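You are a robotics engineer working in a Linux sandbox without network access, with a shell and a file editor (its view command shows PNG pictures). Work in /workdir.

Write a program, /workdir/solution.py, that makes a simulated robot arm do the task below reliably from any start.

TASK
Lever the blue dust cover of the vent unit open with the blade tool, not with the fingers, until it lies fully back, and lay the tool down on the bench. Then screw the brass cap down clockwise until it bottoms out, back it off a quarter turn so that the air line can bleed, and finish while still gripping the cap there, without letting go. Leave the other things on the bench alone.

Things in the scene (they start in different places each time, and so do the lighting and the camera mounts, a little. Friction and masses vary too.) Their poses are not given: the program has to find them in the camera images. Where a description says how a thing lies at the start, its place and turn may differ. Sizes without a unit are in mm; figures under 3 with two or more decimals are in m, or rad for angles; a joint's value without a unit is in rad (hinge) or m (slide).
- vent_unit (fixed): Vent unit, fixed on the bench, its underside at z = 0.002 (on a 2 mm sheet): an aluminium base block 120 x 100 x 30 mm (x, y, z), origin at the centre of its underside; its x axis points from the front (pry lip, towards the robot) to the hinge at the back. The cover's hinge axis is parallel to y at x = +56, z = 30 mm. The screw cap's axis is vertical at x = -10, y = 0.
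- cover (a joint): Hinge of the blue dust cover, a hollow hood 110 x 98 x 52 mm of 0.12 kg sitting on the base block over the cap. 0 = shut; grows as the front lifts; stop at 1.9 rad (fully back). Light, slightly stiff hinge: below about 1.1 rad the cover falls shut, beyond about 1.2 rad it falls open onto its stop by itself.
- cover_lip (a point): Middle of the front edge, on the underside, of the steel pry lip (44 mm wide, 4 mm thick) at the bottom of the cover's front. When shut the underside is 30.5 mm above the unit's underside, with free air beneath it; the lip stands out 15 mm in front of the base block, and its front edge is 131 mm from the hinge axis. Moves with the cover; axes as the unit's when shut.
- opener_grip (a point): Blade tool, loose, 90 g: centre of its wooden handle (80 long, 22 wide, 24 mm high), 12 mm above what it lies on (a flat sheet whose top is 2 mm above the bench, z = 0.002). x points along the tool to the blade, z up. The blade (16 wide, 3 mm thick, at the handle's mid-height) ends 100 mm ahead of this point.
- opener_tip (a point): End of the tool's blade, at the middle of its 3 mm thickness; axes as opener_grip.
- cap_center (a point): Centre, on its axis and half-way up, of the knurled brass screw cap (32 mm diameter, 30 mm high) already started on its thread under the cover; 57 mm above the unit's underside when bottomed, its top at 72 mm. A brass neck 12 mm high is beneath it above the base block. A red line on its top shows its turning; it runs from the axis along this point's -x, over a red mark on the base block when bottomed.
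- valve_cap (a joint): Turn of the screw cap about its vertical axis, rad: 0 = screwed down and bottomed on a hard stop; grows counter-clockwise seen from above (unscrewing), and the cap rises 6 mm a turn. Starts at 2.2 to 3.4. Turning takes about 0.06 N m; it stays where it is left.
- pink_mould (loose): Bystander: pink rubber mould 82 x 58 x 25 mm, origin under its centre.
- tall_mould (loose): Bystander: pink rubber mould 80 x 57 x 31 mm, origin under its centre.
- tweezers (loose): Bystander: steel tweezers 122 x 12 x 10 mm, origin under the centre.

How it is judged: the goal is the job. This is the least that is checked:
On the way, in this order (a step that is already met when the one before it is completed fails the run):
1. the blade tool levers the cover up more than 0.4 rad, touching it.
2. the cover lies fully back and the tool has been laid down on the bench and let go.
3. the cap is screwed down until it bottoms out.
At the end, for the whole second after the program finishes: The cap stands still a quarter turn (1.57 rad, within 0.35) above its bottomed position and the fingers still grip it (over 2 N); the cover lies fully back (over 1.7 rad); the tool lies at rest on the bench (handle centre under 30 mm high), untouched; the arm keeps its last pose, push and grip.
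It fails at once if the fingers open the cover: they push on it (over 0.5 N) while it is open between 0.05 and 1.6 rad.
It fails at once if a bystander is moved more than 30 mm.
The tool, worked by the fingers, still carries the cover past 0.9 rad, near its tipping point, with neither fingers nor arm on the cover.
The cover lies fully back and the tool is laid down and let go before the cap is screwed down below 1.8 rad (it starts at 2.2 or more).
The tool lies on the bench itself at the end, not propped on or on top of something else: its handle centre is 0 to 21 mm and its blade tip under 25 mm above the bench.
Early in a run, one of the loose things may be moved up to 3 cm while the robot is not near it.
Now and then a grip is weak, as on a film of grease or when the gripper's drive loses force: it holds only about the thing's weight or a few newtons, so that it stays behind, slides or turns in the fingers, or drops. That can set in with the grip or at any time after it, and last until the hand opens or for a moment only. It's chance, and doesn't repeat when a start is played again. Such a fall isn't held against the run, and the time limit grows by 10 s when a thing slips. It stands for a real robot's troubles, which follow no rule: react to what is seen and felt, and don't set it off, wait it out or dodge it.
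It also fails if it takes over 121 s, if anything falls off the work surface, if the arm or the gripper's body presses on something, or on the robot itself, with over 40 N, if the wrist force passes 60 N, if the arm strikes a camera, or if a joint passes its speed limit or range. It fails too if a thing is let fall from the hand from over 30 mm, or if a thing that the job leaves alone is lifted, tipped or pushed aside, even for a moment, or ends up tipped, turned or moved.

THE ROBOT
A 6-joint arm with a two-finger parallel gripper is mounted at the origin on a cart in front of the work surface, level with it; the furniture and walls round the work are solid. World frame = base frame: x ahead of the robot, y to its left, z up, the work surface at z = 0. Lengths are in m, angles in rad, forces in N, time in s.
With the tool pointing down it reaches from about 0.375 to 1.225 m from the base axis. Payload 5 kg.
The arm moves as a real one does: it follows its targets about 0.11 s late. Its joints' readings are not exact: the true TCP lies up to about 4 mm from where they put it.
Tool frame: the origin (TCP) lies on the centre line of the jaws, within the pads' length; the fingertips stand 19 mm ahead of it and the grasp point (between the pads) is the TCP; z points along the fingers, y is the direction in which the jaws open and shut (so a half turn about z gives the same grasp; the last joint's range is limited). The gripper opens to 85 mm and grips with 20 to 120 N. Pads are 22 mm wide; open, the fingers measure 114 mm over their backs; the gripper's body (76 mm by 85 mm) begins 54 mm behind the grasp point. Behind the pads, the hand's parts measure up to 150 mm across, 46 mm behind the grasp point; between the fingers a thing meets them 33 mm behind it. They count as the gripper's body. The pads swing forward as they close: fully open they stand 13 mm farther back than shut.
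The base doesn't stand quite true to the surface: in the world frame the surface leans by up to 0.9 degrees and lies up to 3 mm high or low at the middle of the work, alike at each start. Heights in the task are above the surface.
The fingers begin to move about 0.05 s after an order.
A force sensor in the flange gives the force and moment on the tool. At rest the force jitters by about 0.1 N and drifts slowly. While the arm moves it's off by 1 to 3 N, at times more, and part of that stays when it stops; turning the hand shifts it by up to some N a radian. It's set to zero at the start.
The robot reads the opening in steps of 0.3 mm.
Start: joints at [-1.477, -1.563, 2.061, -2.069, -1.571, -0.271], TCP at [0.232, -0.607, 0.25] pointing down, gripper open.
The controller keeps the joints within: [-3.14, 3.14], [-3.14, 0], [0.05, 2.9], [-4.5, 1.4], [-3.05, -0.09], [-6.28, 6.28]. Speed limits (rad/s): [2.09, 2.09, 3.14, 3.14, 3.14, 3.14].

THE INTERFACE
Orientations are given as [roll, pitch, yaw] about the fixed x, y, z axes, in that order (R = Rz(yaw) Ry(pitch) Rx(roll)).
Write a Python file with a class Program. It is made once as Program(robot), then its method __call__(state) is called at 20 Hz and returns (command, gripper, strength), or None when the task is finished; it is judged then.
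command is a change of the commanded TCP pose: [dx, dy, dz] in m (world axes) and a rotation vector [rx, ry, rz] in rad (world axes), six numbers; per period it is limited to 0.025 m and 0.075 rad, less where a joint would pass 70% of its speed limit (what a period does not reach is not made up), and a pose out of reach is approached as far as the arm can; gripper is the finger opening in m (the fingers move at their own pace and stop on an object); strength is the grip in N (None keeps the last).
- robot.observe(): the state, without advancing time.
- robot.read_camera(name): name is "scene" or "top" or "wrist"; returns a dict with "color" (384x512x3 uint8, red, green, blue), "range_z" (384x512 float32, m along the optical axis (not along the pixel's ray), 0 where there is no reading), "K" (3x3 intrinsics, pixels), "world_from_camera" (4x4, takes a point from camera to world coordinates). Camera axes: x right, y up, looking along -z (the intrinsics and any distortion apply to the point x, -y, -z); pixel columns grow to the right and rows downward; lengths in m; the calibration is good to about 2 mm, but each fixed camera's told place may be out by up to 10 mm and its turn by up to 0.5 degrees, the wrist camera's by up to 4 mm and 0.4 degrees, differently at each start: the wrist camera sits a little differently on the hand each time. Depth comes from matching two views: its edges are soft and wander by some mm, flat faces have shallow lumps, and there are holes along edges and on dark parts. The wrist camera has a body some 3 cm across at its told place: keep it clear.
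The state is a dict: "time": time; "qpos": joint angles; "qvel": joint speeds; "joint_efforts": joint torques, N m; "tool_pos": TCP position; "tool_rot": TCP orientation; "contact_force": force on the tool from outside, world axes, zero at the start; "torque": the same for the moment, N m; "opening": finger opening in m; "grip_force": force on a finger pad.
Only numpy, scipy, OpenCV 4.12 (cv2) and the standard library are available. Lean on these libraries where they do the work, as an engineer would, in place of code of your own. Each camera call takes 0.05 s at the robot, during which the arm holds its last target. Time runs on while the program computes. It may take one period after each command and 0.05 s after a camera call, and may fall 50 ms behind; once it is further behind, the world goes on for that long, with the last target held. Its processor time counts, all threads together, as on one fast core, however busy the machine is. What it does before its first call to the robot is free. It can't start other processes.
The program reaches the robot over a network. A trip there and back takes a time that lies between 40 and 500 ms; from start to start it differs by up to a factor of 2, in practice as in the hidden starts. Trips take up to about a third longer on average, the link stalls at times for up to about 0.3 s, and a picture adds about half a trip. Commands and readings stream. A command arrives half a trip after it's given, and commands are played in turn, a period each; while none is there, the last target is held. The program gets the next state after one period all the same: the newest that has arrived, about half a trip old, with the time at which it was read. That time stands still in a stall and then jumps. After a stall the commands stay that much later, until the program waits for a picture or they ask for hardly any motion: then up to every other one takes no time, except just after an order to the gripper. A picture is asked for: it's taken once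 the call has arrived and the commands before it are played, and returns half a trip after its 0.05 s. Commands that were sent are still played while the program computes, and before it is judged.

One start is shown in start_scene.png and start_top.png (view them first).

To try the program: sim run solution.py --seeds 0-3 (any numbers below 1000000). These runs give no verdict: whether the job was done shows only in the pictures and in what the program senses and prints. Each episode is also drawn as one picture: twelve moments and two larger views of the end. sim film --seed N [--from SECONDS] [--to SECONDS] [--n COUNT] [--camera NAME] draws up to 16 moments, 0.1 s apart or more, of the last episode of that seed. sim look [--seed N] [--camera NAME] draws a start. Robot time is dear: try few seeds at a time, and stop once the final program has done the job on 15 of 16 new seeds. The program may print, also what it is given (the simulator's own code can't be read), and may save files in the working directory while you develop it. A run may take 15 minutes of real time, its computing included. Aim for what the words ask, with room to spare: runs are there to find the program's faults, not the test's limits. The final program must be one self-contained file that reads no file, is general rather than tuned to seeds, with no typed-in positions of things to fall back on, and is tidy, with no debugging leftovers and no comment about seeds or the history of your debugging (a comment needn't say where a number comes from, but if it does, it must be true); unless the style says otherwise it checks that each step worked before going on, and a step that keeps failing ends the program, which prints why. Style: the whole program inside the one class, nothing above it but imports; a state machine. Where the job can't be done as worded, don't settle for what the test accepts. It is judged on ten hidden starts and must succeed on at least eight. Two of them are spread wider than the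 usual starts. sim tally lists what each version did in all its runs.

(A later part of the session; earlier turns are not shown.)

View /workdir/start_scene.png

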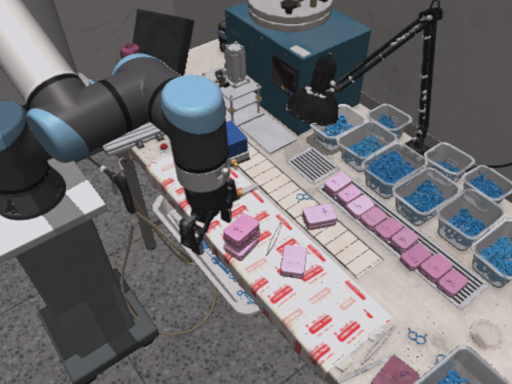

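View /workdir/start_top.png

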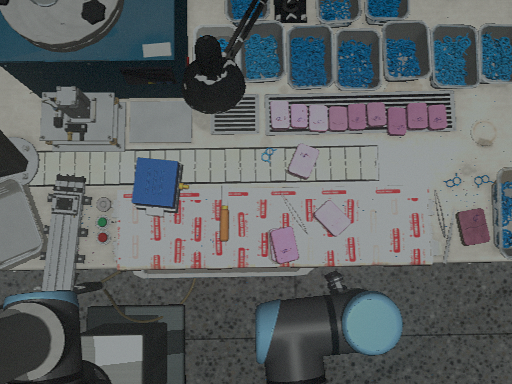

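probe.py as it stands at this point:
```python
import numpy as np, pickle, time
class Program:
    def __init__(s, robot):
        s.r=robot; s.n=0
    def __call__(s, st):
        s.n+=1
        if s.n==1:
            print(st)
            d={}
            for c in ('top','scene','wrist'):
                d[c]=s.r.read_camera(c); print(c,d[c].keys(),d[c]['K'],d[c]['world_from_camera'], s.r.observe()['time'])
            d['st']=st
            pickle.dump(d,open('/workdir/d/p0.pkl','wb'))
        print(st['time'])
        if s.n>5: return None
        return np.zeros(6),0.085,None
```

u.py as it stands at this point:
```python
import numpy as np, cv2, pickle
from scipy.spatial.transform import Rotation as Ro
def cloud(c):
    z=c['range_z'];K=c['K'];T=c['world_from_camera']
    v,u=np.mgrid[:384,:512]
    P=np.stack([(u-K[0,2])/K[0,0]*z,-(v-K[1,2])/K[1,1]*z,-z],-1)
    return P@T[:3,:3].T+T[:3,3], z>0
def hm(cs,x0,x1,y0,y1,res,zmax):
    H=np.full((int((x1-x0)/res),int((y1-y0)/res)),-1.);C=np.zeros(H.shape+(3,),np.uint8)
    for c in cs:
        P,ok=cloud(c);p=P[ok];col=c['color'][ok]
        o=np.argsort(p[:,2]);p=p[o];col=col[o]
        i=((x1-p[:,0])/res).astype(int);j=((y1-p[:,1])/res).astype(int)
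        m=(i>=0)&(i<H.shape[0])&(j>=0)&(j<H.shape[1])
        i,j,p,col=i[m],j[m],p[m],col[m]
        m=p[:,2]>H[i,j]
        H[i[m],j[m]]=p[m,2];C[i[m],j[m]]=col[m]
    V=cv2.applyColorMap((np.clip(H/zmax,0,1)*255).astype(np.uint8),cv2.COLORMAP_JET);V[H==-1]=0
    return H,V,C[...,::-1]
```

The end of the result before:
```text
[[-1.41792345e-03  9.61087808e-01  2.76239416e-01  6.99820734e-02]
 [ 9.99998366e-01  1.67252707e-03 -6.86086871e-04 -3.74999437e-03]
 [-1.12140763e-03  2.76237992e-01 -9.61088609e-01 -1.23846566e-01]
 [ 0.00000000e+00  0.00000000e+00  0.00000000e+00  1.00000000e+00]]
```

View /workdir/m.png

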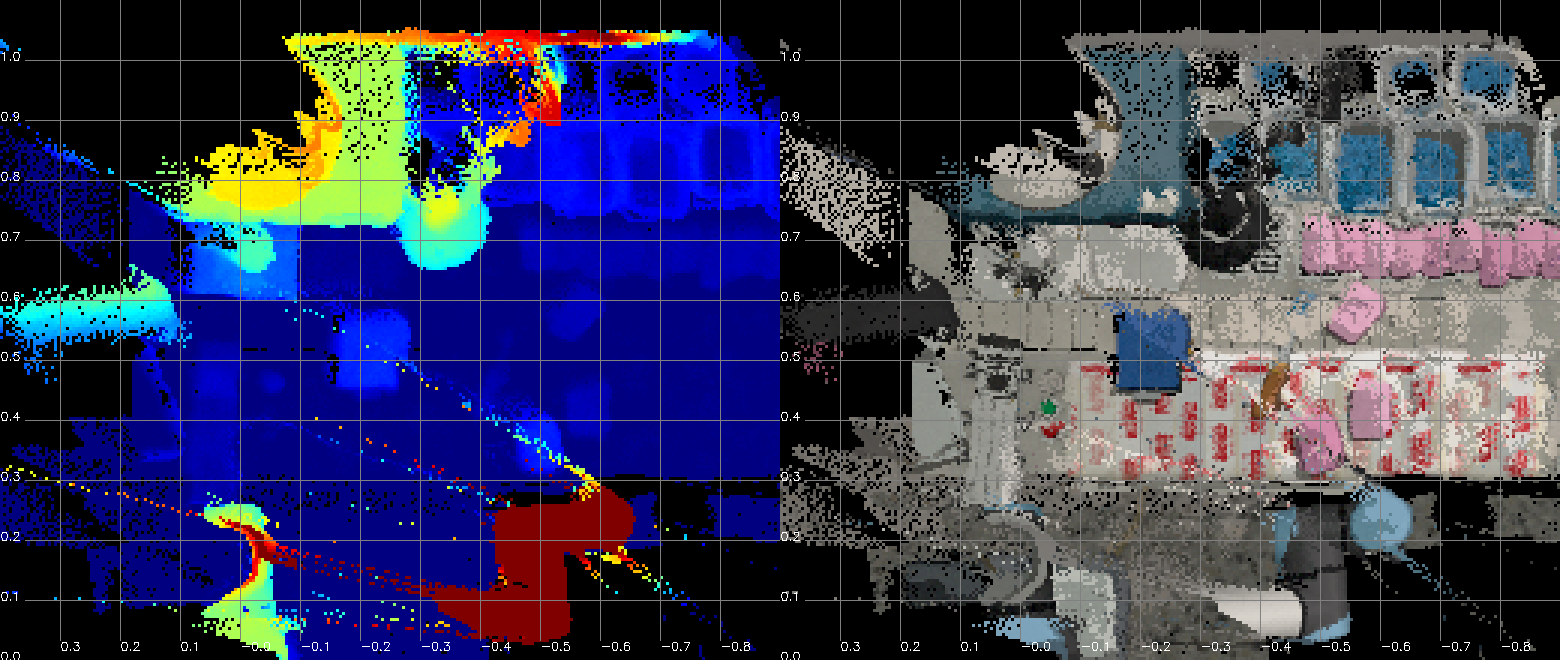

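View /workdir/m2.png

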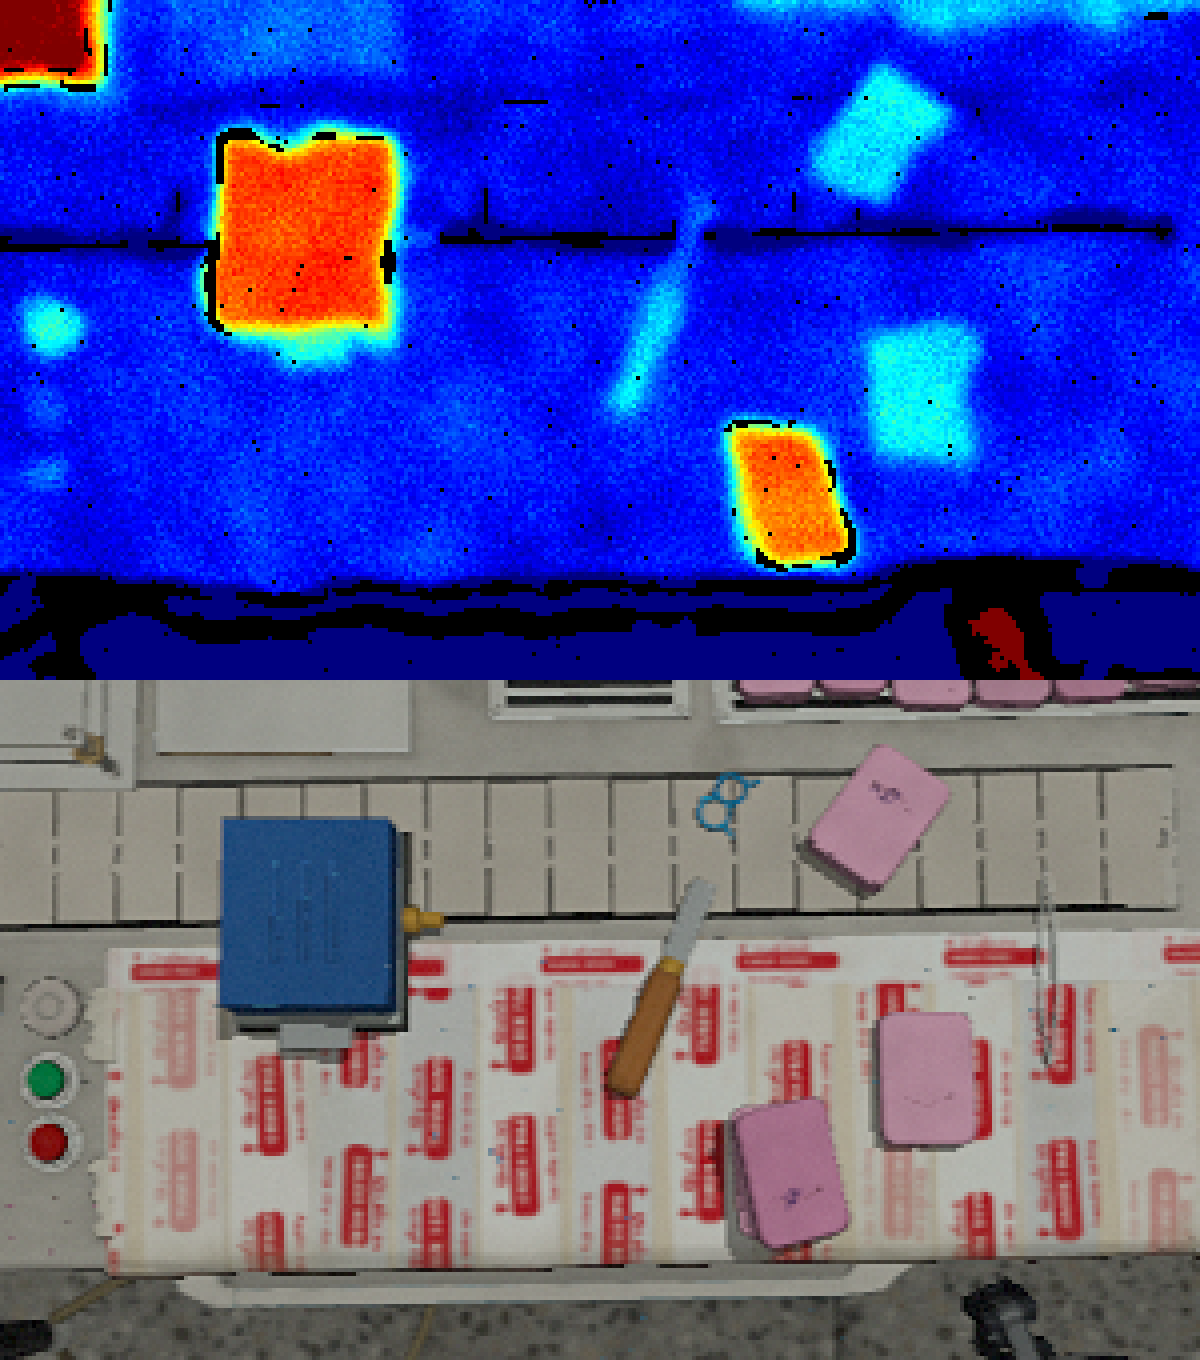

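```bash
cd /workdir; cat > fk.py <<'E'
import numpy as np
d=[.1807,0,0,.17415,.11985,.11655];a=[0,-.6127,-.57155,0,0,0];al=[np.pi/2,0,0,np.pi/2,-np.pi/2,0]
def fk(q):
    T=np.diag([-1.,-1,1,1]);o=[]
    for i in range(6):
        c,s,ca,sa=np.cos(q[i]),np.sin(q[i]),np.cos(al[i]),np.sin(al[i])
        T=T@np.array([[c,-s*ca,s*sa,a[i]*c],[s,c*ca,-c*sa,a[i]*s],[0,sa,ca,d[i]],[0,0,0,1]]);o.append(T)
    return o
if __name__=='__main__':
  for T in fk([-1.477, -1.5633, 2.0612, -2.0688, -1.5708, -0.271]): print(T[:3,3].round(4))
  print(T.round(3))
E
python3 fk.py
cat > probe.py <<'E'
import numpy as np, pickle, cv2
from scipy.spatial.transform import Rotation as Ro
def cloud(c):
    z=c['range_z'];K=c['K'];T=c['world_from_camera']
    v,u=np.mgrid[:384,:512]
    P=np.stack([(u-K[0,2])/K[0,0]*z,-(v-K[1,2])/K[1,1]*z,-z],-1)
    return P@T[:3,:3].T+T[:3,3], z>0
class Program:
    def __init__(s, robot):
        s.r=robot; s.g=None; s.o=.085; s.D={}; s.log=[]
    def __call__(s, st):
        s.st=st; s.log.append((st, getattr(s,'p',None)))
        if s.g is None:
            s.p=st['tool_pos'].copy(); s.R=Ro.from_euler('xyz',st['tool_rot']); s.g=s.run()
        c=next(s.g,None)
        return None if c is None else (c,s.o,60)
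    def move(s,p,yaw,v=.25):
        R=Ro.from_euler('xyz',[np.pi,0,yaw]);dp=np.array(p)-s.p;dr=(R*s.R.inv()).as_rotvec()
        n=int(max(np.linalg.norm(dp)/v,np.linalg.norm(dr)/.8,.3)*1.5*20)
        f=np.diff((1-np.cos(np.linspace(0,np.pi,n+1)))/2)
        for k in f:
            s.p=s.p+dp*k
            yield np.r_[dp*k,dr*k]
        s.R=R
        for i in range(12): yield np.zeros(6)
        print(s.st['time'],(s.st['tool_pos']-s.p).round(4),s.st['qpos'].round(2),s.st['contact_force'].round(1))
    def snap(s,n,c='wrist'):
        s.D[n]=s.r.read_camera(c); s.D[n]['st']=s.r.observe(); return s.D[n]
    def run(s):
        c=s.snap('top','top');P,ok=cloud(c);h=cv2.cvtColor(c['color'],cv2.COLOR_RGB2HSV)
        def big(m):
            n,l,stt,_=cv2.connectedComponentsWithStats(m.astype(np.uint8));return np.median(P[l==1+np.argmax(stt[1:,4])],0)
        u=big(ok&(abs(h[...,0]-110.)<10)&(h[...,1]>100)&(abs(P[...,2]-.084)<.02)&(P[...,0]<.7))
        t=big(ok&(abs(h[...,0]-15.)<6)&(h[...,1]>110)&(abs(P[...,2]-.02)<.02)&(P[...,0]<.7))
        print(u,t)
        s.snap('w0')
        yield from s.move([u[0]-.04,u[1],.22],0)
        s.snap('u')
        s.o=.042
        yield from s.move([t[0],t[1],.15],0)
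        s.snap('t')
        yield from s.move([t[0],t[1],.08],0)
        s.snap('t2')
        s.D['log']=s.log
        pickle.dump(s.D,open('/workdir/d/p_%d.pkl'%int(-t[1]*1e4),'wb'))
E
sim run probe.py --seeds 2-4; ls d
```

```text
[0.     0.     0.1807]
[ 4.000e-04 -4.600e-03  7.934e-01]
[ 0.0475 -0.5045  0.5204]
[ 0.2208 -0.4882  0.5204]
[ 0.2321 -0.6075  0.5204]
[ 0.2321 -0.6075  0.4039]
[[-0.934 -0.357  0.     0.232]
 [-0.357  0.934 -0.    -0.608]
 [ 0.    -0.    -1.     0.404]
 [ 0.     0.     0.     1.   ]]
seed 2: ran (9.15 s)
  peaks (forces smoothed over 0.04 s; joint_speed as a share of its limit): {'wrist_N': 1.74, 'joint_speed': 0.21}
  printed:
    [ 0.53032729 -0.24489905  0.08929781] [ 0.41746916 -0.42575544  0.02843602]
    3.825 [-0. -0.  0.] [-0.79 -1.72  2.26 -2.12 -1.57 -0.79] [-0.4  2.   0.4]
    5.9917 [-0.  0. -0.] [-1.09 -1.54  2.25 -2.28 -1.57 -1.09] [-0.3  3.   0.6]
    7.4 [-0. -0. -0.] [-1.09 -1.43  2.31 -2.44 -1.57 -1.09] [-0.9  2.8  0.7]
seed 3: ran (8.89 s)
  peaks (forces smoothed over 0.04 s; joint_speed as a share of its limit): {'wrist_N': 1.73, 'joint_speed': 0.2}
  printed:
    [ 0.48007152 -0.24122275  0.0701626 ] [ 0.38805199 -0.3847093   0.00984327]
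    3.675 [-0.  0. -0.] [-0.86 -1.81  2.33 -2.1  -1.57 -0.86] [-2.6 -0.5 -0.5]
    5.6417 [-0.  0. -0.] [-1.11 -1.63  2.34 -2.28 -1.57 -1.11] [-1.9  0.2 -0.3]
    7.075 [-0.  0. -0.] [-1.11 -1.51  2.4  -2.46 -1.57 -1.11] [-2.8  0.  -0.1]
seed 4: ran (8.76 s)
  peaks (forces smoothed over 0.04 s; joint_speed as a share of its limit): {'wrist_N': 1.72, 'joint_speed': 0.21}
  printed:
    [ 0.52441991 -0.26839622  0.07102505] [ 0.41613131 -0.39991329  0.01137423]
    3.6833 [-0. -0. -0.] [-0.83 -1.7   2.25 -2.12 -1.57 -0.83] [ 6.2 -2.3  0. ]
    5.5833 [-0. -0. -0.] [-1.07 -1.57  2.29 -2.28 -1.57 -1.07] [ 6.2 -1.1  0.7]
    7.0167 [-0. -0.  0.] [-1.07 -1.46  2.34 -2.45 -1.57 -1.07] [ 5.9 -2.   0.7]
seed 2 drawn, picture: /workdir/pics/film_4_2.png
seed 3 drawn, picture: /workdir/pics/film_4_3.png
seed 4 drawn, picture: /workdir/pics/film_4_4.png
3 run
p0.pkl
p_3847.pkl
p_3999.pkl
p_4257.pkl
```

```bash
cd /workdir; python3 -c "
from u import *
rows=[]
for f in ('4257','3847','3999'):
  d=pickle.load(open(f'd/p_{f}.pkl','rb'))
  rows.append(np.hstack([d[k]['color'][...,::-1] for k in ('u','t','t2')]))
  r=[]
  for k in ('u','t','t2'):
    P,ok=cloud(d[k]); V=cv2.applyColorMap((np.clip((P[...,2]+.02)/.12,0,1)*255).astype(np.uint8),cv2.COLORMAP_JET);V[~ok]=0;r.append(V)
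    st=d[k]['st'];T=np.eye(4);T[:3,:3]=Ro.from_euler('xyz',st['tool_rot']).as_matrix();T[:3,3]=st['tool_pos']
    M=np.linalg.inv(T)@d[k]['world_from_camera'];print(M[:3,3].round(4),Ro.from_matrix(M[:3,:3]).as_euler('xyz',degrees=True).round(2), np.median(P[ok&(abs(P[...,2])<.012)][:,2]).round(4), d[k]['K'][[0,0,1],[0,2,2]])
  if f=='4257': rows.append(np.hstack(r))
cv2.imwrite('m.png',np.vstack(rows))
"
```

View /workdir/m.png

```text
[ 0.07   -0.0038 -0.1238] [1.6396e+02 6.0000e-02 9.0080e+01] -0.0032 [368.37211155 252.17687241 195.48011046]
[ 0.07   -0.0037 -0.1238] [1.6396e+02 6.0000e-02 9.0080e+01] -0.0015 [368.37211155 252.17687241 195.48011046]
[ 0.07   -0.0038 -0.1238] [1.6396e+02 6.0000e-02 9.0080e+01] -0.0015 [368.37211155 252.17687241 195.48011046]
[ 0.07   -0.0038 -0.1239] [1.6396e+02 6.0000e-02 9.0080e+01] 0.0015 [368.37211155 252.17687241 195.48011046]
[ 0.07   -0.0037 -0.1238] [1.6396e+02 6.0000e-02 9.0080e+01] 0.0026 [368.37211155 252.17687241 195.48011046]
[ 0.07   -0.0038 -0.1238] [1.6396e+02 6.0000e-02 9.0080e+01] 0.0021 [368.37211155 252.17687241 195.48011046]
[ 0.07   -0.0038 -0.1238] [1.6396e+02 6.0000e-02 9.0080e+01] -0.0056 [368.37211155 252.17687241 195.48011046]
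[ 0.07   -0.0038 -0.1238] [1.6396e+02 6.0000e-02 9.0080e+01] -0.0041 [368.37211155 252.17687241 195.48011046]
[ 0.07   -0.0038 -0.1238] [1.6396e+02 6.0000e-02 9.0080e+01] -0.0042 [368.37211155 252.17687241 195.48011046]
```

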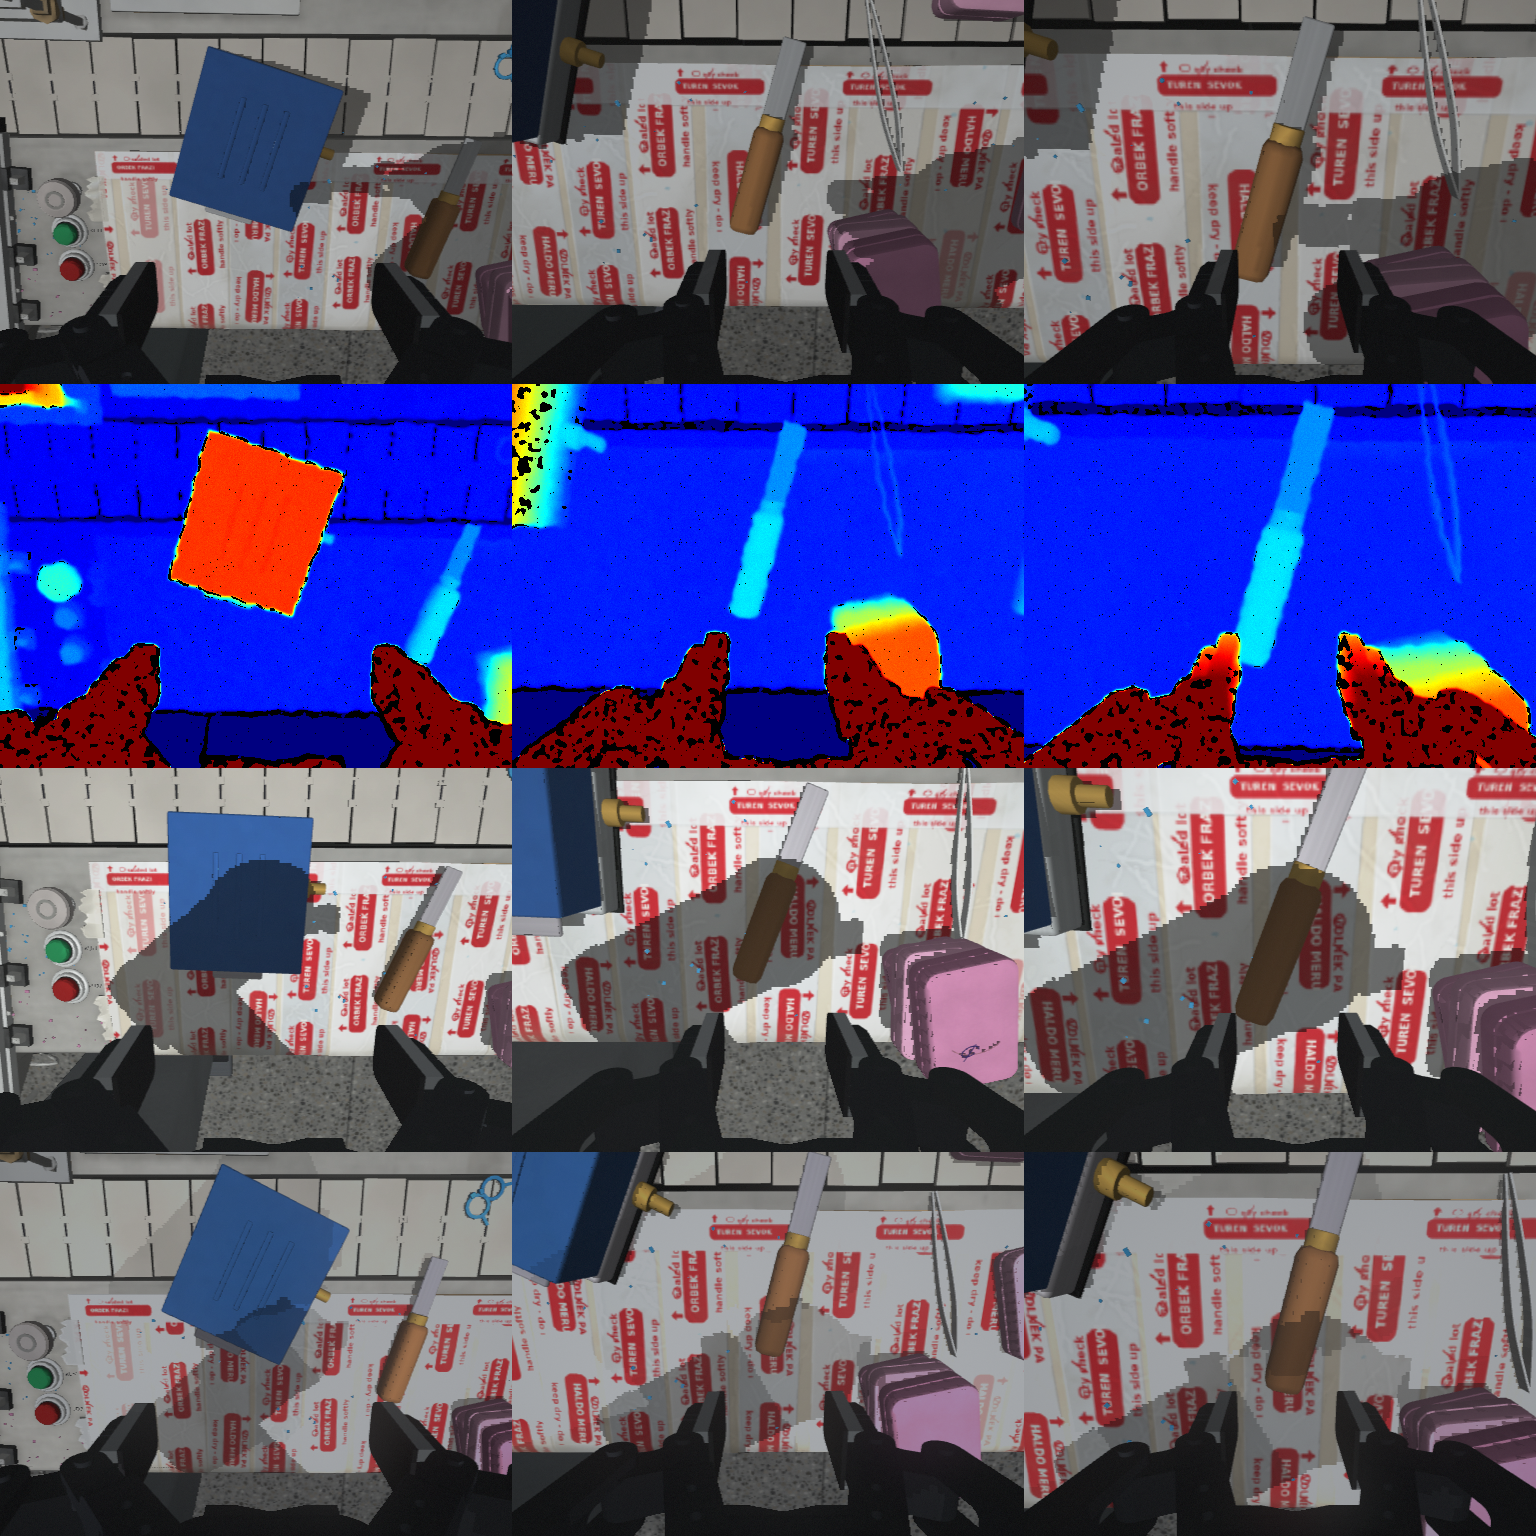

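```bash
cd /workdir; cat >> u.py <<'E'
def handT(st):
    T=np.eye(4);T[:3,:3]=Ro.from_euler('xyz',st['tool_rot']).as_matrix();T[:3,3]=st['tool_pos'];return T
def scat(p,a,b,r,col=None,s=4000,n=500):
    im=np.full((n,n,3),255,np.uint8)
    for g in np.arange(-.2,.2,.01):
        c=(0,0,0) if abs(g)<1e-6 else (220,220,220)
        cv2.line(im,(int((g-r[0])*s+n/2),0),(int((g-r[0])*s+n/2),n),c);cv2.line(im,(0,int((g-r[1])*s+n/2)),(n,int((g-r[1])*s+n/2)),c)
    i=((p[:,b]-r[1])*s+n/2).astype(int);j=((p[:,a]-r[0])*s+n/2).astype(int);m=(i>=0)&(i<n)&(j>=0)&(j<n)
    im[i[m],j[m]]=(255,0,0) if col is None else col[m]
    return im
E
python3 -c "
from u import *
rows=[]
for f in ('4257','3847','3999'):
  d=pickle.load(open(f'd/p_{f}.pkl','rb'))
  r=[]
  for k in ('u','t'):
    P,ok=cloud(d[k]);T=handT(d[k]['st']);Q=((P-T[:3,3])@T[:3,:3])[ok];Q=Q[Q[:,2]<.04]
    print(d[k]['st']['opening'])
    r+=[scat(Q,1,2,(0,-.02),s=3000,n=450),scat(Q,0,2,(0,-.02),s=3000,n=450)]
  rows.append(np.hstack(r))
cv2.imwrite('m.png',np.vstack(rows))
r=[]
for f in ('4257','3847','3999'):
  d=pickle.load(open(f'd/p_{f}.pkl','rb'))
  H,V,C=hm([d['t'],d['u']],.28,.56,-.56,-.3,.001,.09);r.append(cv2.resize(V,None,fx=2,fy=2,interpolation=0)); print(np.percentile(H[150:,150:][H[150:,150:]<.09],[90,97,99]))
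cv2.imwrite('m2.png',np.hstack(r))
L=d['log']
for st,p in L[1:75]: print(round(st['time'],3),(st['tool_pos']).round(4),p.round(4),st['contact_force'].round(1),st['torque'].round(2))
"
```

View /workdir/m.png

View /workdir/m2.png

```text
0.084864
0.041888
0.084864
0.041888
0.084864
0.041888
[0.0707174  0.07597501 0.07664632]
[0.07841374 0.07901722 0.07947837]
[0.07175845 0.0729607  0.07416214]
0.633 [ 0.2319 -0.6072  0.2504] [ 0.2321 -0.6069  0.2503] [-0.  -0.2  0.3] [ 0. -0. -0.]
0.675 [ 0.2319 -0.6072  0.2503] [ 0.2329 -0.6059  0.2502] [ 0.1  0.5 -0. ] [-0.01 -0.01  0.  ]
0.725 [ 0.2319 -0.6072  0.2503] [ 0.2341 -0.6042  0.2501] [-0.1 -0.   0.1] [-0. -0.  0.]
0.767 [ 0.2319 -0.6072  0.2503] [ 0.2359 -0.6019  0.2499] [0.1 0.  0.2] [-0.  0. -0.]
0.8 [ 0.2319 -0.6073  0.2504] [ 0.2381 -0.599   0.2496] [ 0.1 -0.3  0.3] [-0.  0.  0.]
0.867 [ 0.232  -0.6072  0.2503] [ 0.2408 -0.5953  0.2493] [0.1 0.2 0.2] [-0.01  0.01 -0.  ]
0.925 [ 0.2322 -0.6068  0.2503] [ 0.2439 -0.5911  0.2489] [ 0.1 -0.1 -0.4] [-0.04  0.03 -0.  ]
0.967 [ 0.2327 -0.6061  0.2502] [ 0.2475 -0.5863  0.2485] [ 0.1 -0.2 -0.4] [-0.04  0.03 -0.01]
1.025 [ 0.2339 -0.6046  0.2501] [ 0.2516 -0.5809  0.248 ] [-0.5 -0.5  0.4] [-0.05  0.03 -0.  ]
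1.058 [ 0.2349 -0.6032  0.25  ] [ 0.256  -0.5749  0.2474] [ 0.2 -0.2  0.5] [-0.06  0.02 -0.01]
1.133 [ 0.2378 -0.5993  0.2496] [ 0.2609 -0.5684  0.2469] [-0.  -0.1  0.1] [-0.07  0.04 -0.  ]
1.175 [ 0.24   -0.5965  0.2494] [ 0.2661 -0.5613  0.2462] [-0.5  0.1  0.1] [-0.07  0.03 -0.  ]
1.225 [ 0.2429 -0.5925  0.249 ] [ 0.2717 -0.5538  0.2456] [ 0.3 -0.8  0.1] [-0.06  0.04  0.  ]
1.267 [ 0.2457 -0.5888  0.2487] [ 0.2777 -0.5458  0.2448] [ 0.2 -1.  -0.1] [-0.06  0.02  0.  ]
1.325 [ 0.2502 -0.5828  0.2482] [ 0.2839 -0.5374  0.2441] [ 0.4 -0.9 -0.2] [-0.07  0.03  0.  ]
1.35 [ 0.2523 -0.58    0.2479] [ 0.2905 -0.5286  0.2433] [ 0.7 -1.  -0.4] [-0.07  0.03  0.  ]
1.425 [ 0.2592 -0.5708  0.2471] [ 0.2973 -0.5194  0.2425] [ 1.7 -1.7 -0.5] [-0.07  0.01  0.01]
1.475 [ 0.2643 -0.564   0.2465] [ 0.3044 -0.51    0.2416] [ 0.3 -1.3 -2.8] [-0.07  0.03  0.01]
1.525 [ 0.2697 -0.5567  0.2458] [ 0.3117 -0.5002  0.2408] [ 0.4 -2.  -1.6] [-0.07  0.03  0.01]
1.558 [ 0.2735 -0.5516  0.2454] [ 0.3191 -0.4902  0.2399] [ 0.7 -2.6 -0.8] [-0.07  0.01  0.01]
1.625 [ 0.2816 -0.5407  0.2444] [ 0.3268 -0.48    0.2389] [ 0.3 -2.7 -0. ] [-0.08  0.01  0.01]
1.667 [ 0.287  -0.5336  0.2438] [ 0.3345 -0.4696  0.238 ] [-0.4 -0.9  0.9] [-0.06 -0.01  0.  ]
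1.7 [ 0.2914 -0.5277  0.2432] [ 0.3423 -0.4591  0.2371] [ 0.4 -2.1 -0.6] [-0.07 -0.01  0.01]
1.775 [ 0.3018 -0.5138  0.242 ] [ 0.3502 -0.4485  0.2361] [ 1.8 -2.4 -0.3] [-0.07 -0.01  0.02]
1.825 [ 0.309  -0.5042  0.2411] [ 0.3582 -0.4378  0.2352] [ 2.2 -2.  -0.4] [-0.07 -0.02  0.01]
1.883 [ 0.3176 -0.4927  0.2401] [ 0.3661 -0.4272  0.2342] [ 2.7 -1.8  0.5] [-0.07 -0.02  0.02]
1.917 [ 0.3226 -0.4859  0.2395] [ 0.374  -0.4166  0.2333] [ 3.2 -2.2  0.3] [-0.07 -0.03  0.01]
1.967 [ 0.3303 -0.4757  0.2386] [ 0.3818 -0.4061  0.2323] [ 2.4 -1.7  0.4] [-0.07 -0.04  0.02]
2.025 [ 0.3393 -0.4635  0.2375] [ 0.3896 -0.3957  0.2314] [ 1.1 -1.9  0.8] [-0.06 -0.04  0.02]
2.075 [ 0.3472 -0.453   0.2365] [ 0.3972 -0.3855  0.2305] [ 3.3 -1.5  1.6] [-0.07 -0.07  0.02]
2.125 [ 0.3551 -0.4424  0.2356] [ 0.4046 -0.3755  0.2296] [ 1.  -1.5  1.2] [-0.07 -0.06  0.03]
2.175 [ 0.363  -0.4318  0.2347] [ 0.4119 -0.3657  0.2287] [ 2.  -2.4  1.6] [-0.07 -0.08  0.02]
2.225 [ 0.3709 -0.4212  0.2337] [ 0.419  -0.3562  0.2279] [ 2.2 -2.8  0.9] [-0.06 -0.08  0.03]
2.283 [ 0.38   -0.4089  0.2326] [ 0.4258 -0.347   0.227 ] [ 2.3 -2.4  0.2] [-0.06 -0.07  0.03]
2.325 [ 0.3865 -0.4003  0.2318] [ 0.4324 -0.3382  0.2263] [ 2.2 -1.4  0.3] [-0.07 -0.09  0.04]
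2.375 [ 0.3941 -0.39    0.2309] [ 0.4386 -0.3298  0.2255] [ 4.6 -2.9 -1.1] [-0.06 -0.1   0.04]
2.433 [ 0.4028 -0.3783  0.2298] [ 0.4446 -0.3218  0.2248] [ 3.5 -2.8 -0.1] [-0.06 -0.12  0.04]
2.475 [ 0.4089 -0.3701  0.2291] [ 0.4502 -0.3143  0.2241] [ 3.9 -3.3  0.7] [-0.04 -0.12  0.04]
2.525 [ 0.4161 -0.3605  0.2283] [ 0.4554 -0.3073  0.2235] [ 3.2 -2.7  0.6] [-0.05 -0.13  0.04]
2.567 [ 0.4218 -0.3527  0.2276] [ 0.4603 -0.3008  0.2229] [ 3.5 -2.2 -1. ] [-0.04 -0.14  0.04]
2.625 [ 0.4296 -0.3423  0.2266] [ 0.4648 -0.2948  0.2224] [ 4.  -2.6  1.1] [-0.04 -0.14  0.04]
2.65 [ 0.4328 -0.338   0.2262] [ 0.4688 -0.2894  0.2219] [ 4.1 -2.7  1.5] [-0.04 -0.15  0.05]
2.725 [ 0.442  -0.3256  0.2251] [ 0.4724 -0.2845  0.2214] [ 4.4 -1.7  0.2] [-0.03 -0.13  0.04]
2.775 [ 0.4477 -0.3179  0.2244] [ 0.4756 -0.2803  0.2211] [ 3.7 -2.4  0.7] [-0.04 -0.16  0.05]
2.817 [ 0.4522 -0.3118  0.2239] [ 0.4782 -0.2767  0.2207] [ 4.8 -2.5  0.5] [-0.04 -0.16  0.05]
2.883 [ 0.4589 -0.3028  0.2231] [ 0.4805 -0.2737  0.2205] [ 3.9 -1.1  0.5] [-0.02 -0.18  0.05]
2.917 [ 0.4619 -0.2987  0.2227] [ 0.4822 -0.2714  0.2203] [ 5.6 -0.8  0.6] [-0.03 -0.18  0.05]
2.967 [ 0.4662 -0.293   0.2222] [ 0.4834 -0.2697  0.2201] [4.8 0.7 0.2] [-0.03 -0.17  0.06]
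3.008 [ 0.4694 -0.2886  0.2218] [ 0.4842 -0.2687  0.22  ] [ 5.3 -1.1 -0.4] [-0.04 -0.17  0.06]
3.075 [ 0.4739 -0.2825  0.2213] [ 0.4844 -0.2684  0.22  ] [ 5.8 -1.7 -0.3] [-0.02 -0.19  0.05]
3.117 [ 0.4764 -0.2792  0.221 ] [ 0.4844 -0.2684  0.22  ] [ 5.1 -1.3  0.6] [-0.02 -0.18  0.06]
3.175 [ 0.4792 -0.2754  0.2206] [ 0.4844 -0.2684  0.22  ] [ 5.9 -1.8  0.7] [-0.02 -0.2   0.06]
3.225 [ 0.4811 -0.2728  0.2204] [ 0.4844 -0.2684  0.22  ] [ 6.8 -1.5 -0.1] [-0.02 -0.2   0.06]
3.283 [ 0.4827 -0.2706  0.2202] [ 0.4844 -0.2684  0.22  ] [ 6.3 -1.7  0.4] [-0.01 -0.2   0.06]
3.325 [ 0.4835 -0.2696  0.2201] [ 0.4844 -0.2684  0.22  ] [ 6.4 -2.4  0.7] [-0.02 -0.19  0.06]
3.375 [ 0.484  -0.2689  0.22  ] [ 0.4844 -0.2684  0.22  ] [ 6.4 -1.5  0.4] [-0.04 -0.18  0.07]
3.433 [ 0.4843 -0.2686  0.22  ] [ 0.4844 -0.2684  0.22  ] [ 6.2 -2.6 -0.2] [-0.06 -0.18  0.06]
3.475 [ 0.4844 -0.2685  0.22  ] [ 0.4844 -0.2684  0.22  ] [ 5.9 -2.5 -0. ] [-0.07 -0.18  0.06]
3.525 [ 0.4844 -0.2684  0.22  ] [ 0.4844 -0.2684  0.22  ] [ 6.1 -2.5  0.2] [-0.07 -0.17  0.07]
3.575 [ 0.4844 -0.2684  0.22  ] [ 0.4844 -0.2684  0.22  ] [ 5.9 -2.5  0.4] [-0.08 -0.17  0.07]
3.617 [ 0.4844 -0.2684  0.22  ] [ 0.4844 -0.2684  0.22  ] [ 5.8 -2.4  0. ] [-0.07 -0.17  0.06]
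3.683 [ 0.4844 -0.2684  0.22  ] [ 0.4844 -0.2684  0.22  ] [ 6.2 -2.3  0. ] [-0.08 -0.17  0.06]
3.967 [ 0.4844 -0.2684  0.22  ] [ 0.484  -0.2693  0.2195] [ 6.1 -2.2  0.2] [-0.07 -0.16  0.06]
3.967 [ 0.4844 -0.2684  0.22  ] [ 0.4826 -0.272   0.2181] [ 6.1 -2.2  0.2] [-0.07 -0.16  0.06]
4.2 [ 0.4844 -0.2684  0.22  ] [ 0.4803 -0.2763  0.2158] [ 5.9 -2.   0.2] [-0.08 -0.17  0.06]
4.258 [ 0.4844 -0.2684  0.22  ] [ 0.4772 -0.2823  0.2126] [ 5.8 -2.2  0.1] [-0.07 -0.17  0.06]
4.3 [ 0.4844 -0.2684  0.22  ] [ 0.4734 -0.2896  0.2087] [ 5.7 -2.2  0. ] [-0.07 -0.17  0.06]
4.358 [ 0.4843 -0.2687  0.2199] [ 0.469  -0.2982  0.2041] [ 6.2 -1.7  0.2] [-0.   -0.21  0.06]
4.417 [ 0.4837 -0.2699  0.2193] [ 0.464  -0.3077  0.1991] [ 6.1 -1.2  0.9] [ 0.07 -0.23  0.06]
4.45 [ 0.4829 -0.2714  0.2185] [ 0.4587 -0.318   0.1936] [ 6.1 -1.4  0.5] [ 0.06 -0.23  0.05]
4.508 [ 0.4808 -0.2757  0.2163] [ 0.4531 -0.3287  0.1879] [ 7.3 -0.5  0.2] [ 0.08 -0.24  0.05]
4.55 [ 0.4786 -0.2799  0.214 ] [ 0.4475 -0.3396  0.1821] [ 6.4  0.2 -0.6] [ 0.07 -0.23  0.05]
4.6 [ 0.4753 -0.2864  0.2105] [ 0.4419 -0.3503  0.1764] [ 6.2 -0.7 -0.4] [ 0.06 -0.22  0.06]
4.633 [ 0.4727 -0.2914  0.2079] [ 0.4366 -0.3606  0.1709] [ 7.7 -0.7  0.7] [ 0.05 -0.23  0.05]
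```

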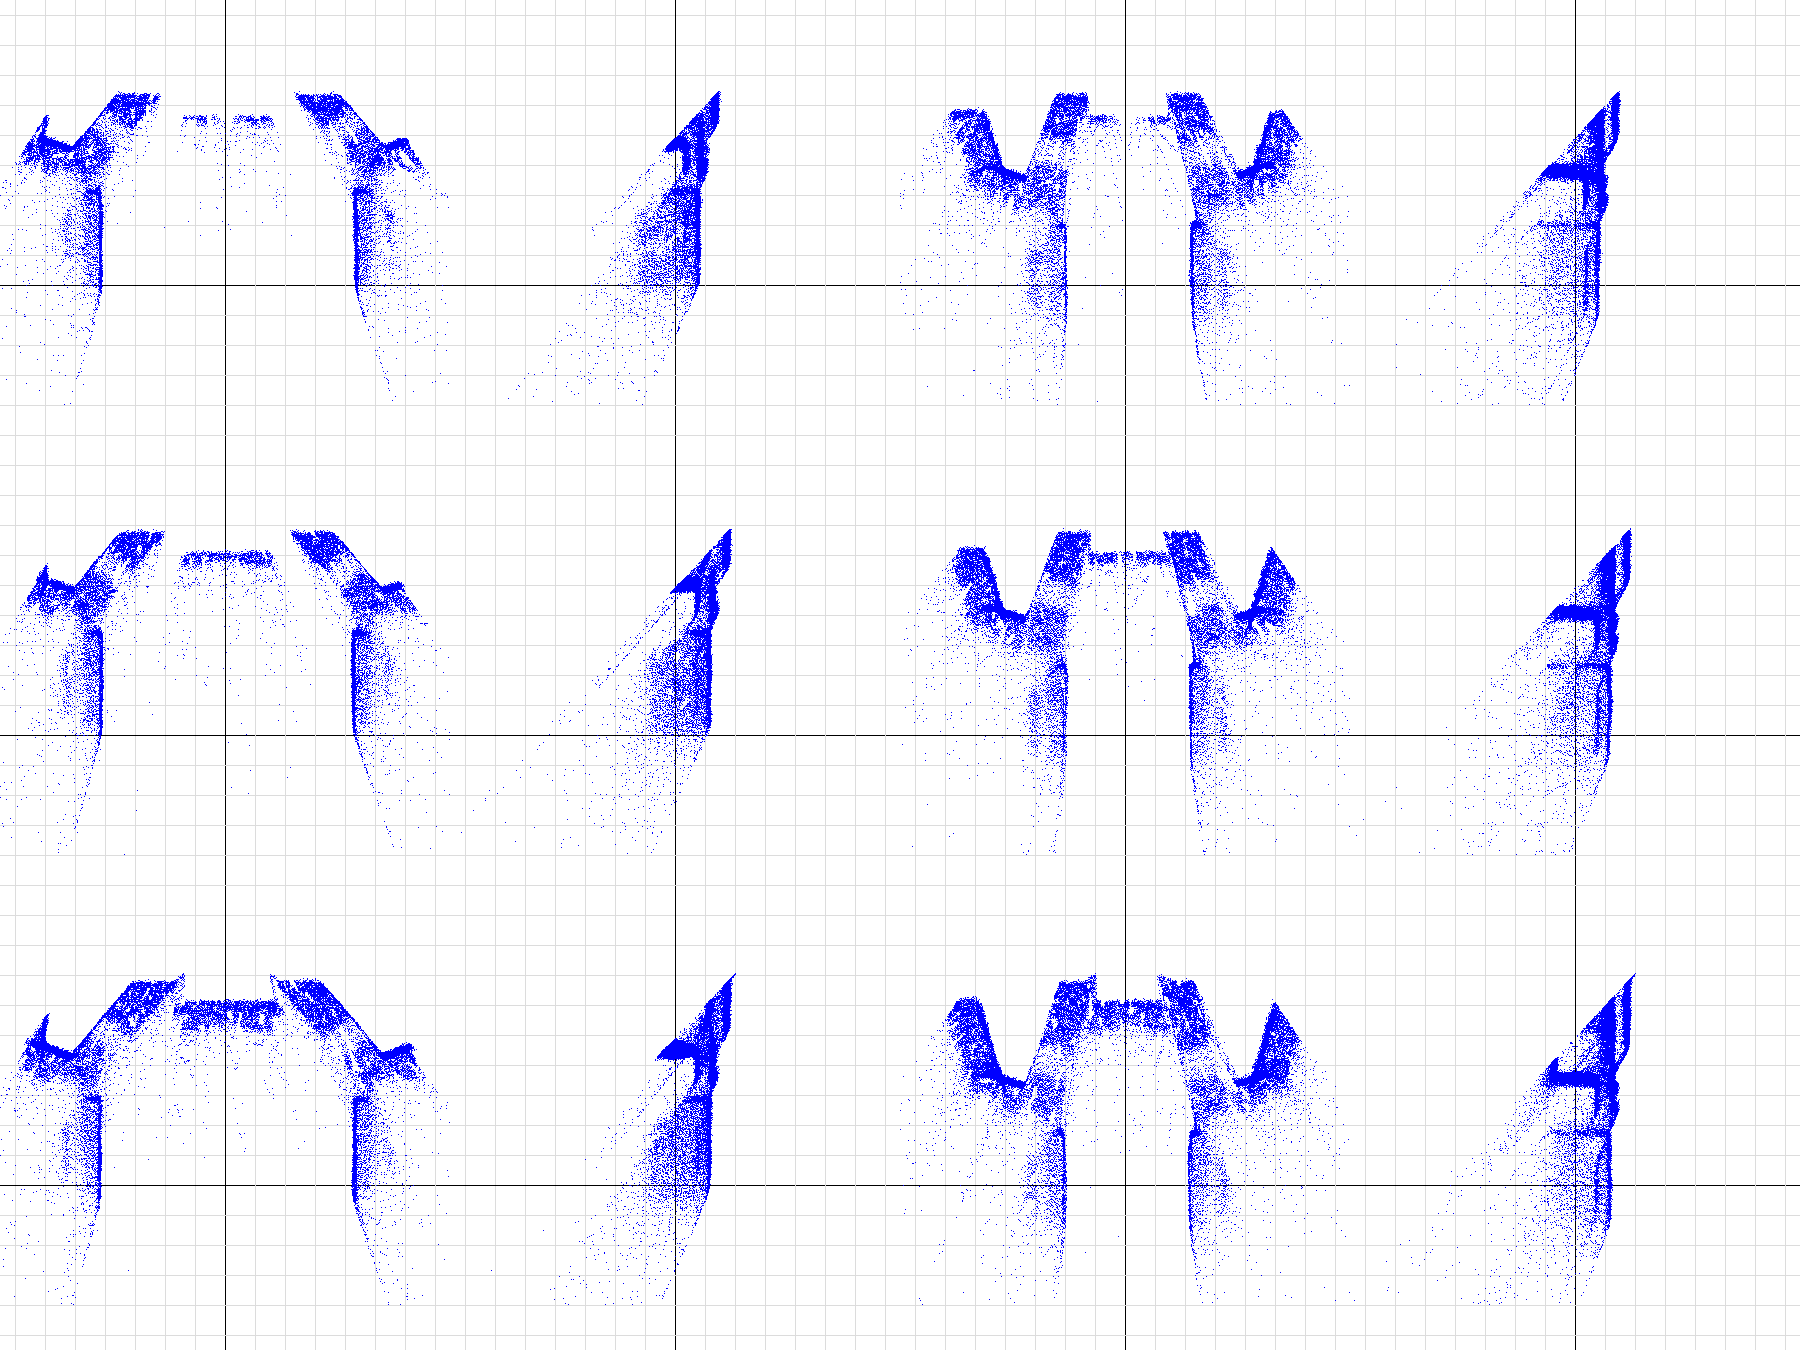

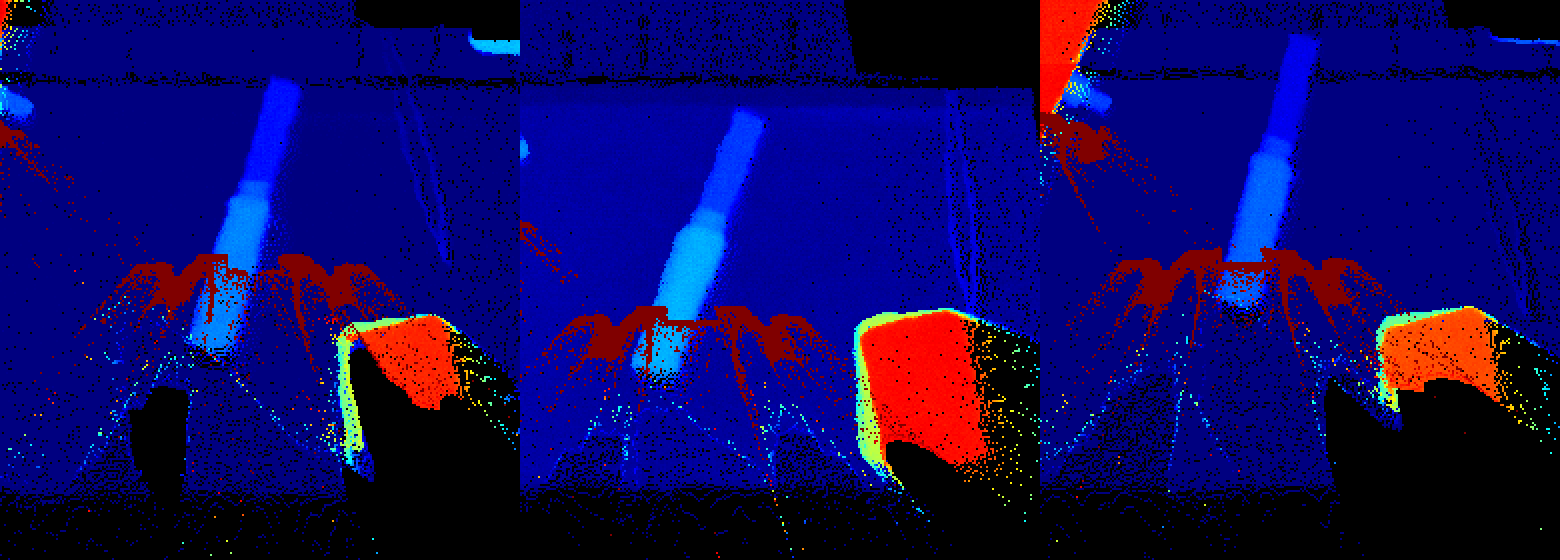

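```bash
cd /workdir; cat > a.py <<'E'
from u import *
rows=[]
for f in ('4257','3847','3999'):
  d=pickle.load(open(f'd/p_{f}.pkl','rb'))
  for k in ('w0','u'):
    P,ok=cloud(d[k]);T=handT(d[k]['st']);Q=((P-T[:3,3])@T[:3,:3])[ok];Q=Q[Q[:,2]<.04]*1000
    pad=Q[(Q[:,2]>-25)&(Q[:,2]<-8)&(abs(Q[:,1])<55)]
    x=np.percentile(pad[:,0],90)
    inner=pad[(pad[:,0]>x-6)]
    l=np.percentile(inner[inner[:,1]<0,1],80);r=np.percentile(inner[inner[:,1]>0,1],20);y=(l+r)/2
    Q=Q-[x-11,y,0]
    sh=Q[(abs(abs(Q[:,1])-55)<3)&(Q[:,0]>2)&(Q[:,0]<8)&(Q[:,2]<-35)]
    st=Q[(abs(abs(Q[:,1])-45)<2)&(Q[:,0]>4)&(Q[:,0]<9)&(abs(Q[:,2]+31)<7)]
    print(f,k,round(x,2),round(l,2),round(r,2),round(y,2),len(sh),np.percentile(sh[:,2],[25,50,75]).round(2),len(st),np.percentile(st[:,2],[10,25,50]).round(2))
  c=d['t2'];P,ok=cloud(c);h=cv2.cvtColor(c['color'],cv2.COLOR_RGB2HSV)
  m=ok&(abs(h[...,0]-14.)<5)&(h[...,1]>90)&(P[...,2]>.008)&(P[...,2]<.04)
  n,l,s,_=cv2.connectedComponentsWithStats(m.astype(np.uint8));m=l==1+np.argmax(s[1:,4])
  print(np.percentile(h[m],[2,50,98],axis=0))
  p=P[m];cc=p.mean(0);a=np.linalg.svd((p-cc)[:,:2],full_matrices=False)[2][0];a*=np.sign(a[0])
  R=np.array([[a[0],a[1],0],[-a[1],a[0],0],[0,0,1]]);Q=((P-cc)@R.T)[ok];col=c['color'][ok][:,::-1];hh=h[ok]
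  Q[:,2]*=-1
  s=abs(Q[:,1])<.004;s2=abs(Q[:,0])<.02
  print([tuple(np.median(hh[s&(abs(Q[:,0]-x)<.001)&(Q[:,2]<.015)],0).astype(int).tolist()) for x in np.arange(.02,.05,.003)])
  rows.append(np.hstack([scat(Q[s],0,2,(.03,0),col[s],s=3500,n=560)[140:420],scat(Q[Q[:,2]<.016],0,1,(.03,0),col[Q[:,2]<.016],s=3500,n=560)[140:420],scat(Q[s2],1,2,(0,0),col[s2],s=7000,n=560)[140:420]]))
cv2.imwrite('m.png',np.vstack(rows))
E
python3 a.py
```

View /workdir/m.png

```text
4257 w0 7.87 -41.59 44.13 1.27 1041 [-46.95 -46.21 -45.12] 366 [-33.08 -32.05 -31.31]
4257 u 7.86 -41.54 43.95 1.2 1129 [-46.87 -46.15 -45.23] 300 [-33.18 -32.21 -31.4 ]
[[ 13. 125.  53.]
 [ 14. 140. 110.]
 [ 15. 143. 125.]]
[(14, 140, 120), (14, 141, 119), (14, 141, 120), (14, 141, 118), (14, 139, 102), (19, 146, 128), (19, 148, 158), (19, 147, 158), (98, 10, 121), (105, 8, 125)]
3847 w0 11.52 -41.81 43.03 0.61 1518 [-49.78 -48.94 -47.73] 271 [-35.39 -34.9  -34.32]
3847 u 11.57 -41.5 43.01 0.76 1369 [-49.63 -48.82 -47.58] 244 [-35.98 -34.92 -34.24]
[[ 13. 112.  57.]
 [ 14. 121.  63.]
 [ 16. 129.  68.]]
[(14, 121, 63), (14, 121, 63), (14, 121, 63), (14, 120, 63), (14, 119, 62), (14, 119, 61), (20, 132, 83), (20, 132, 83), (20, 135, 157), (125, 8, 192)]
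3999 w0 11.54 -42.38 43.5 0.56 1259 [-44.34 -43.59 -42.68] 319 [-30.29 -29.33 -28.77]
3999 u 11.58 -41.94 43.37 0.72 1112 [-44.23 -43.48 -42.16] 240 [-30.26 -29.4  -28.69]
[[ 12.  98.  66.]
 [ 13. 120.  92.]
 [ 14. 131. 134.]]
[(13, 129, 133), (13, 128, 133), (13, 128, 133), (13, 128, 133), (13, 128, 128), (13, 123, 115), (20, 138, 143), (20, 138, 145), (20, 137, 142), (123, 16, 141)]
```

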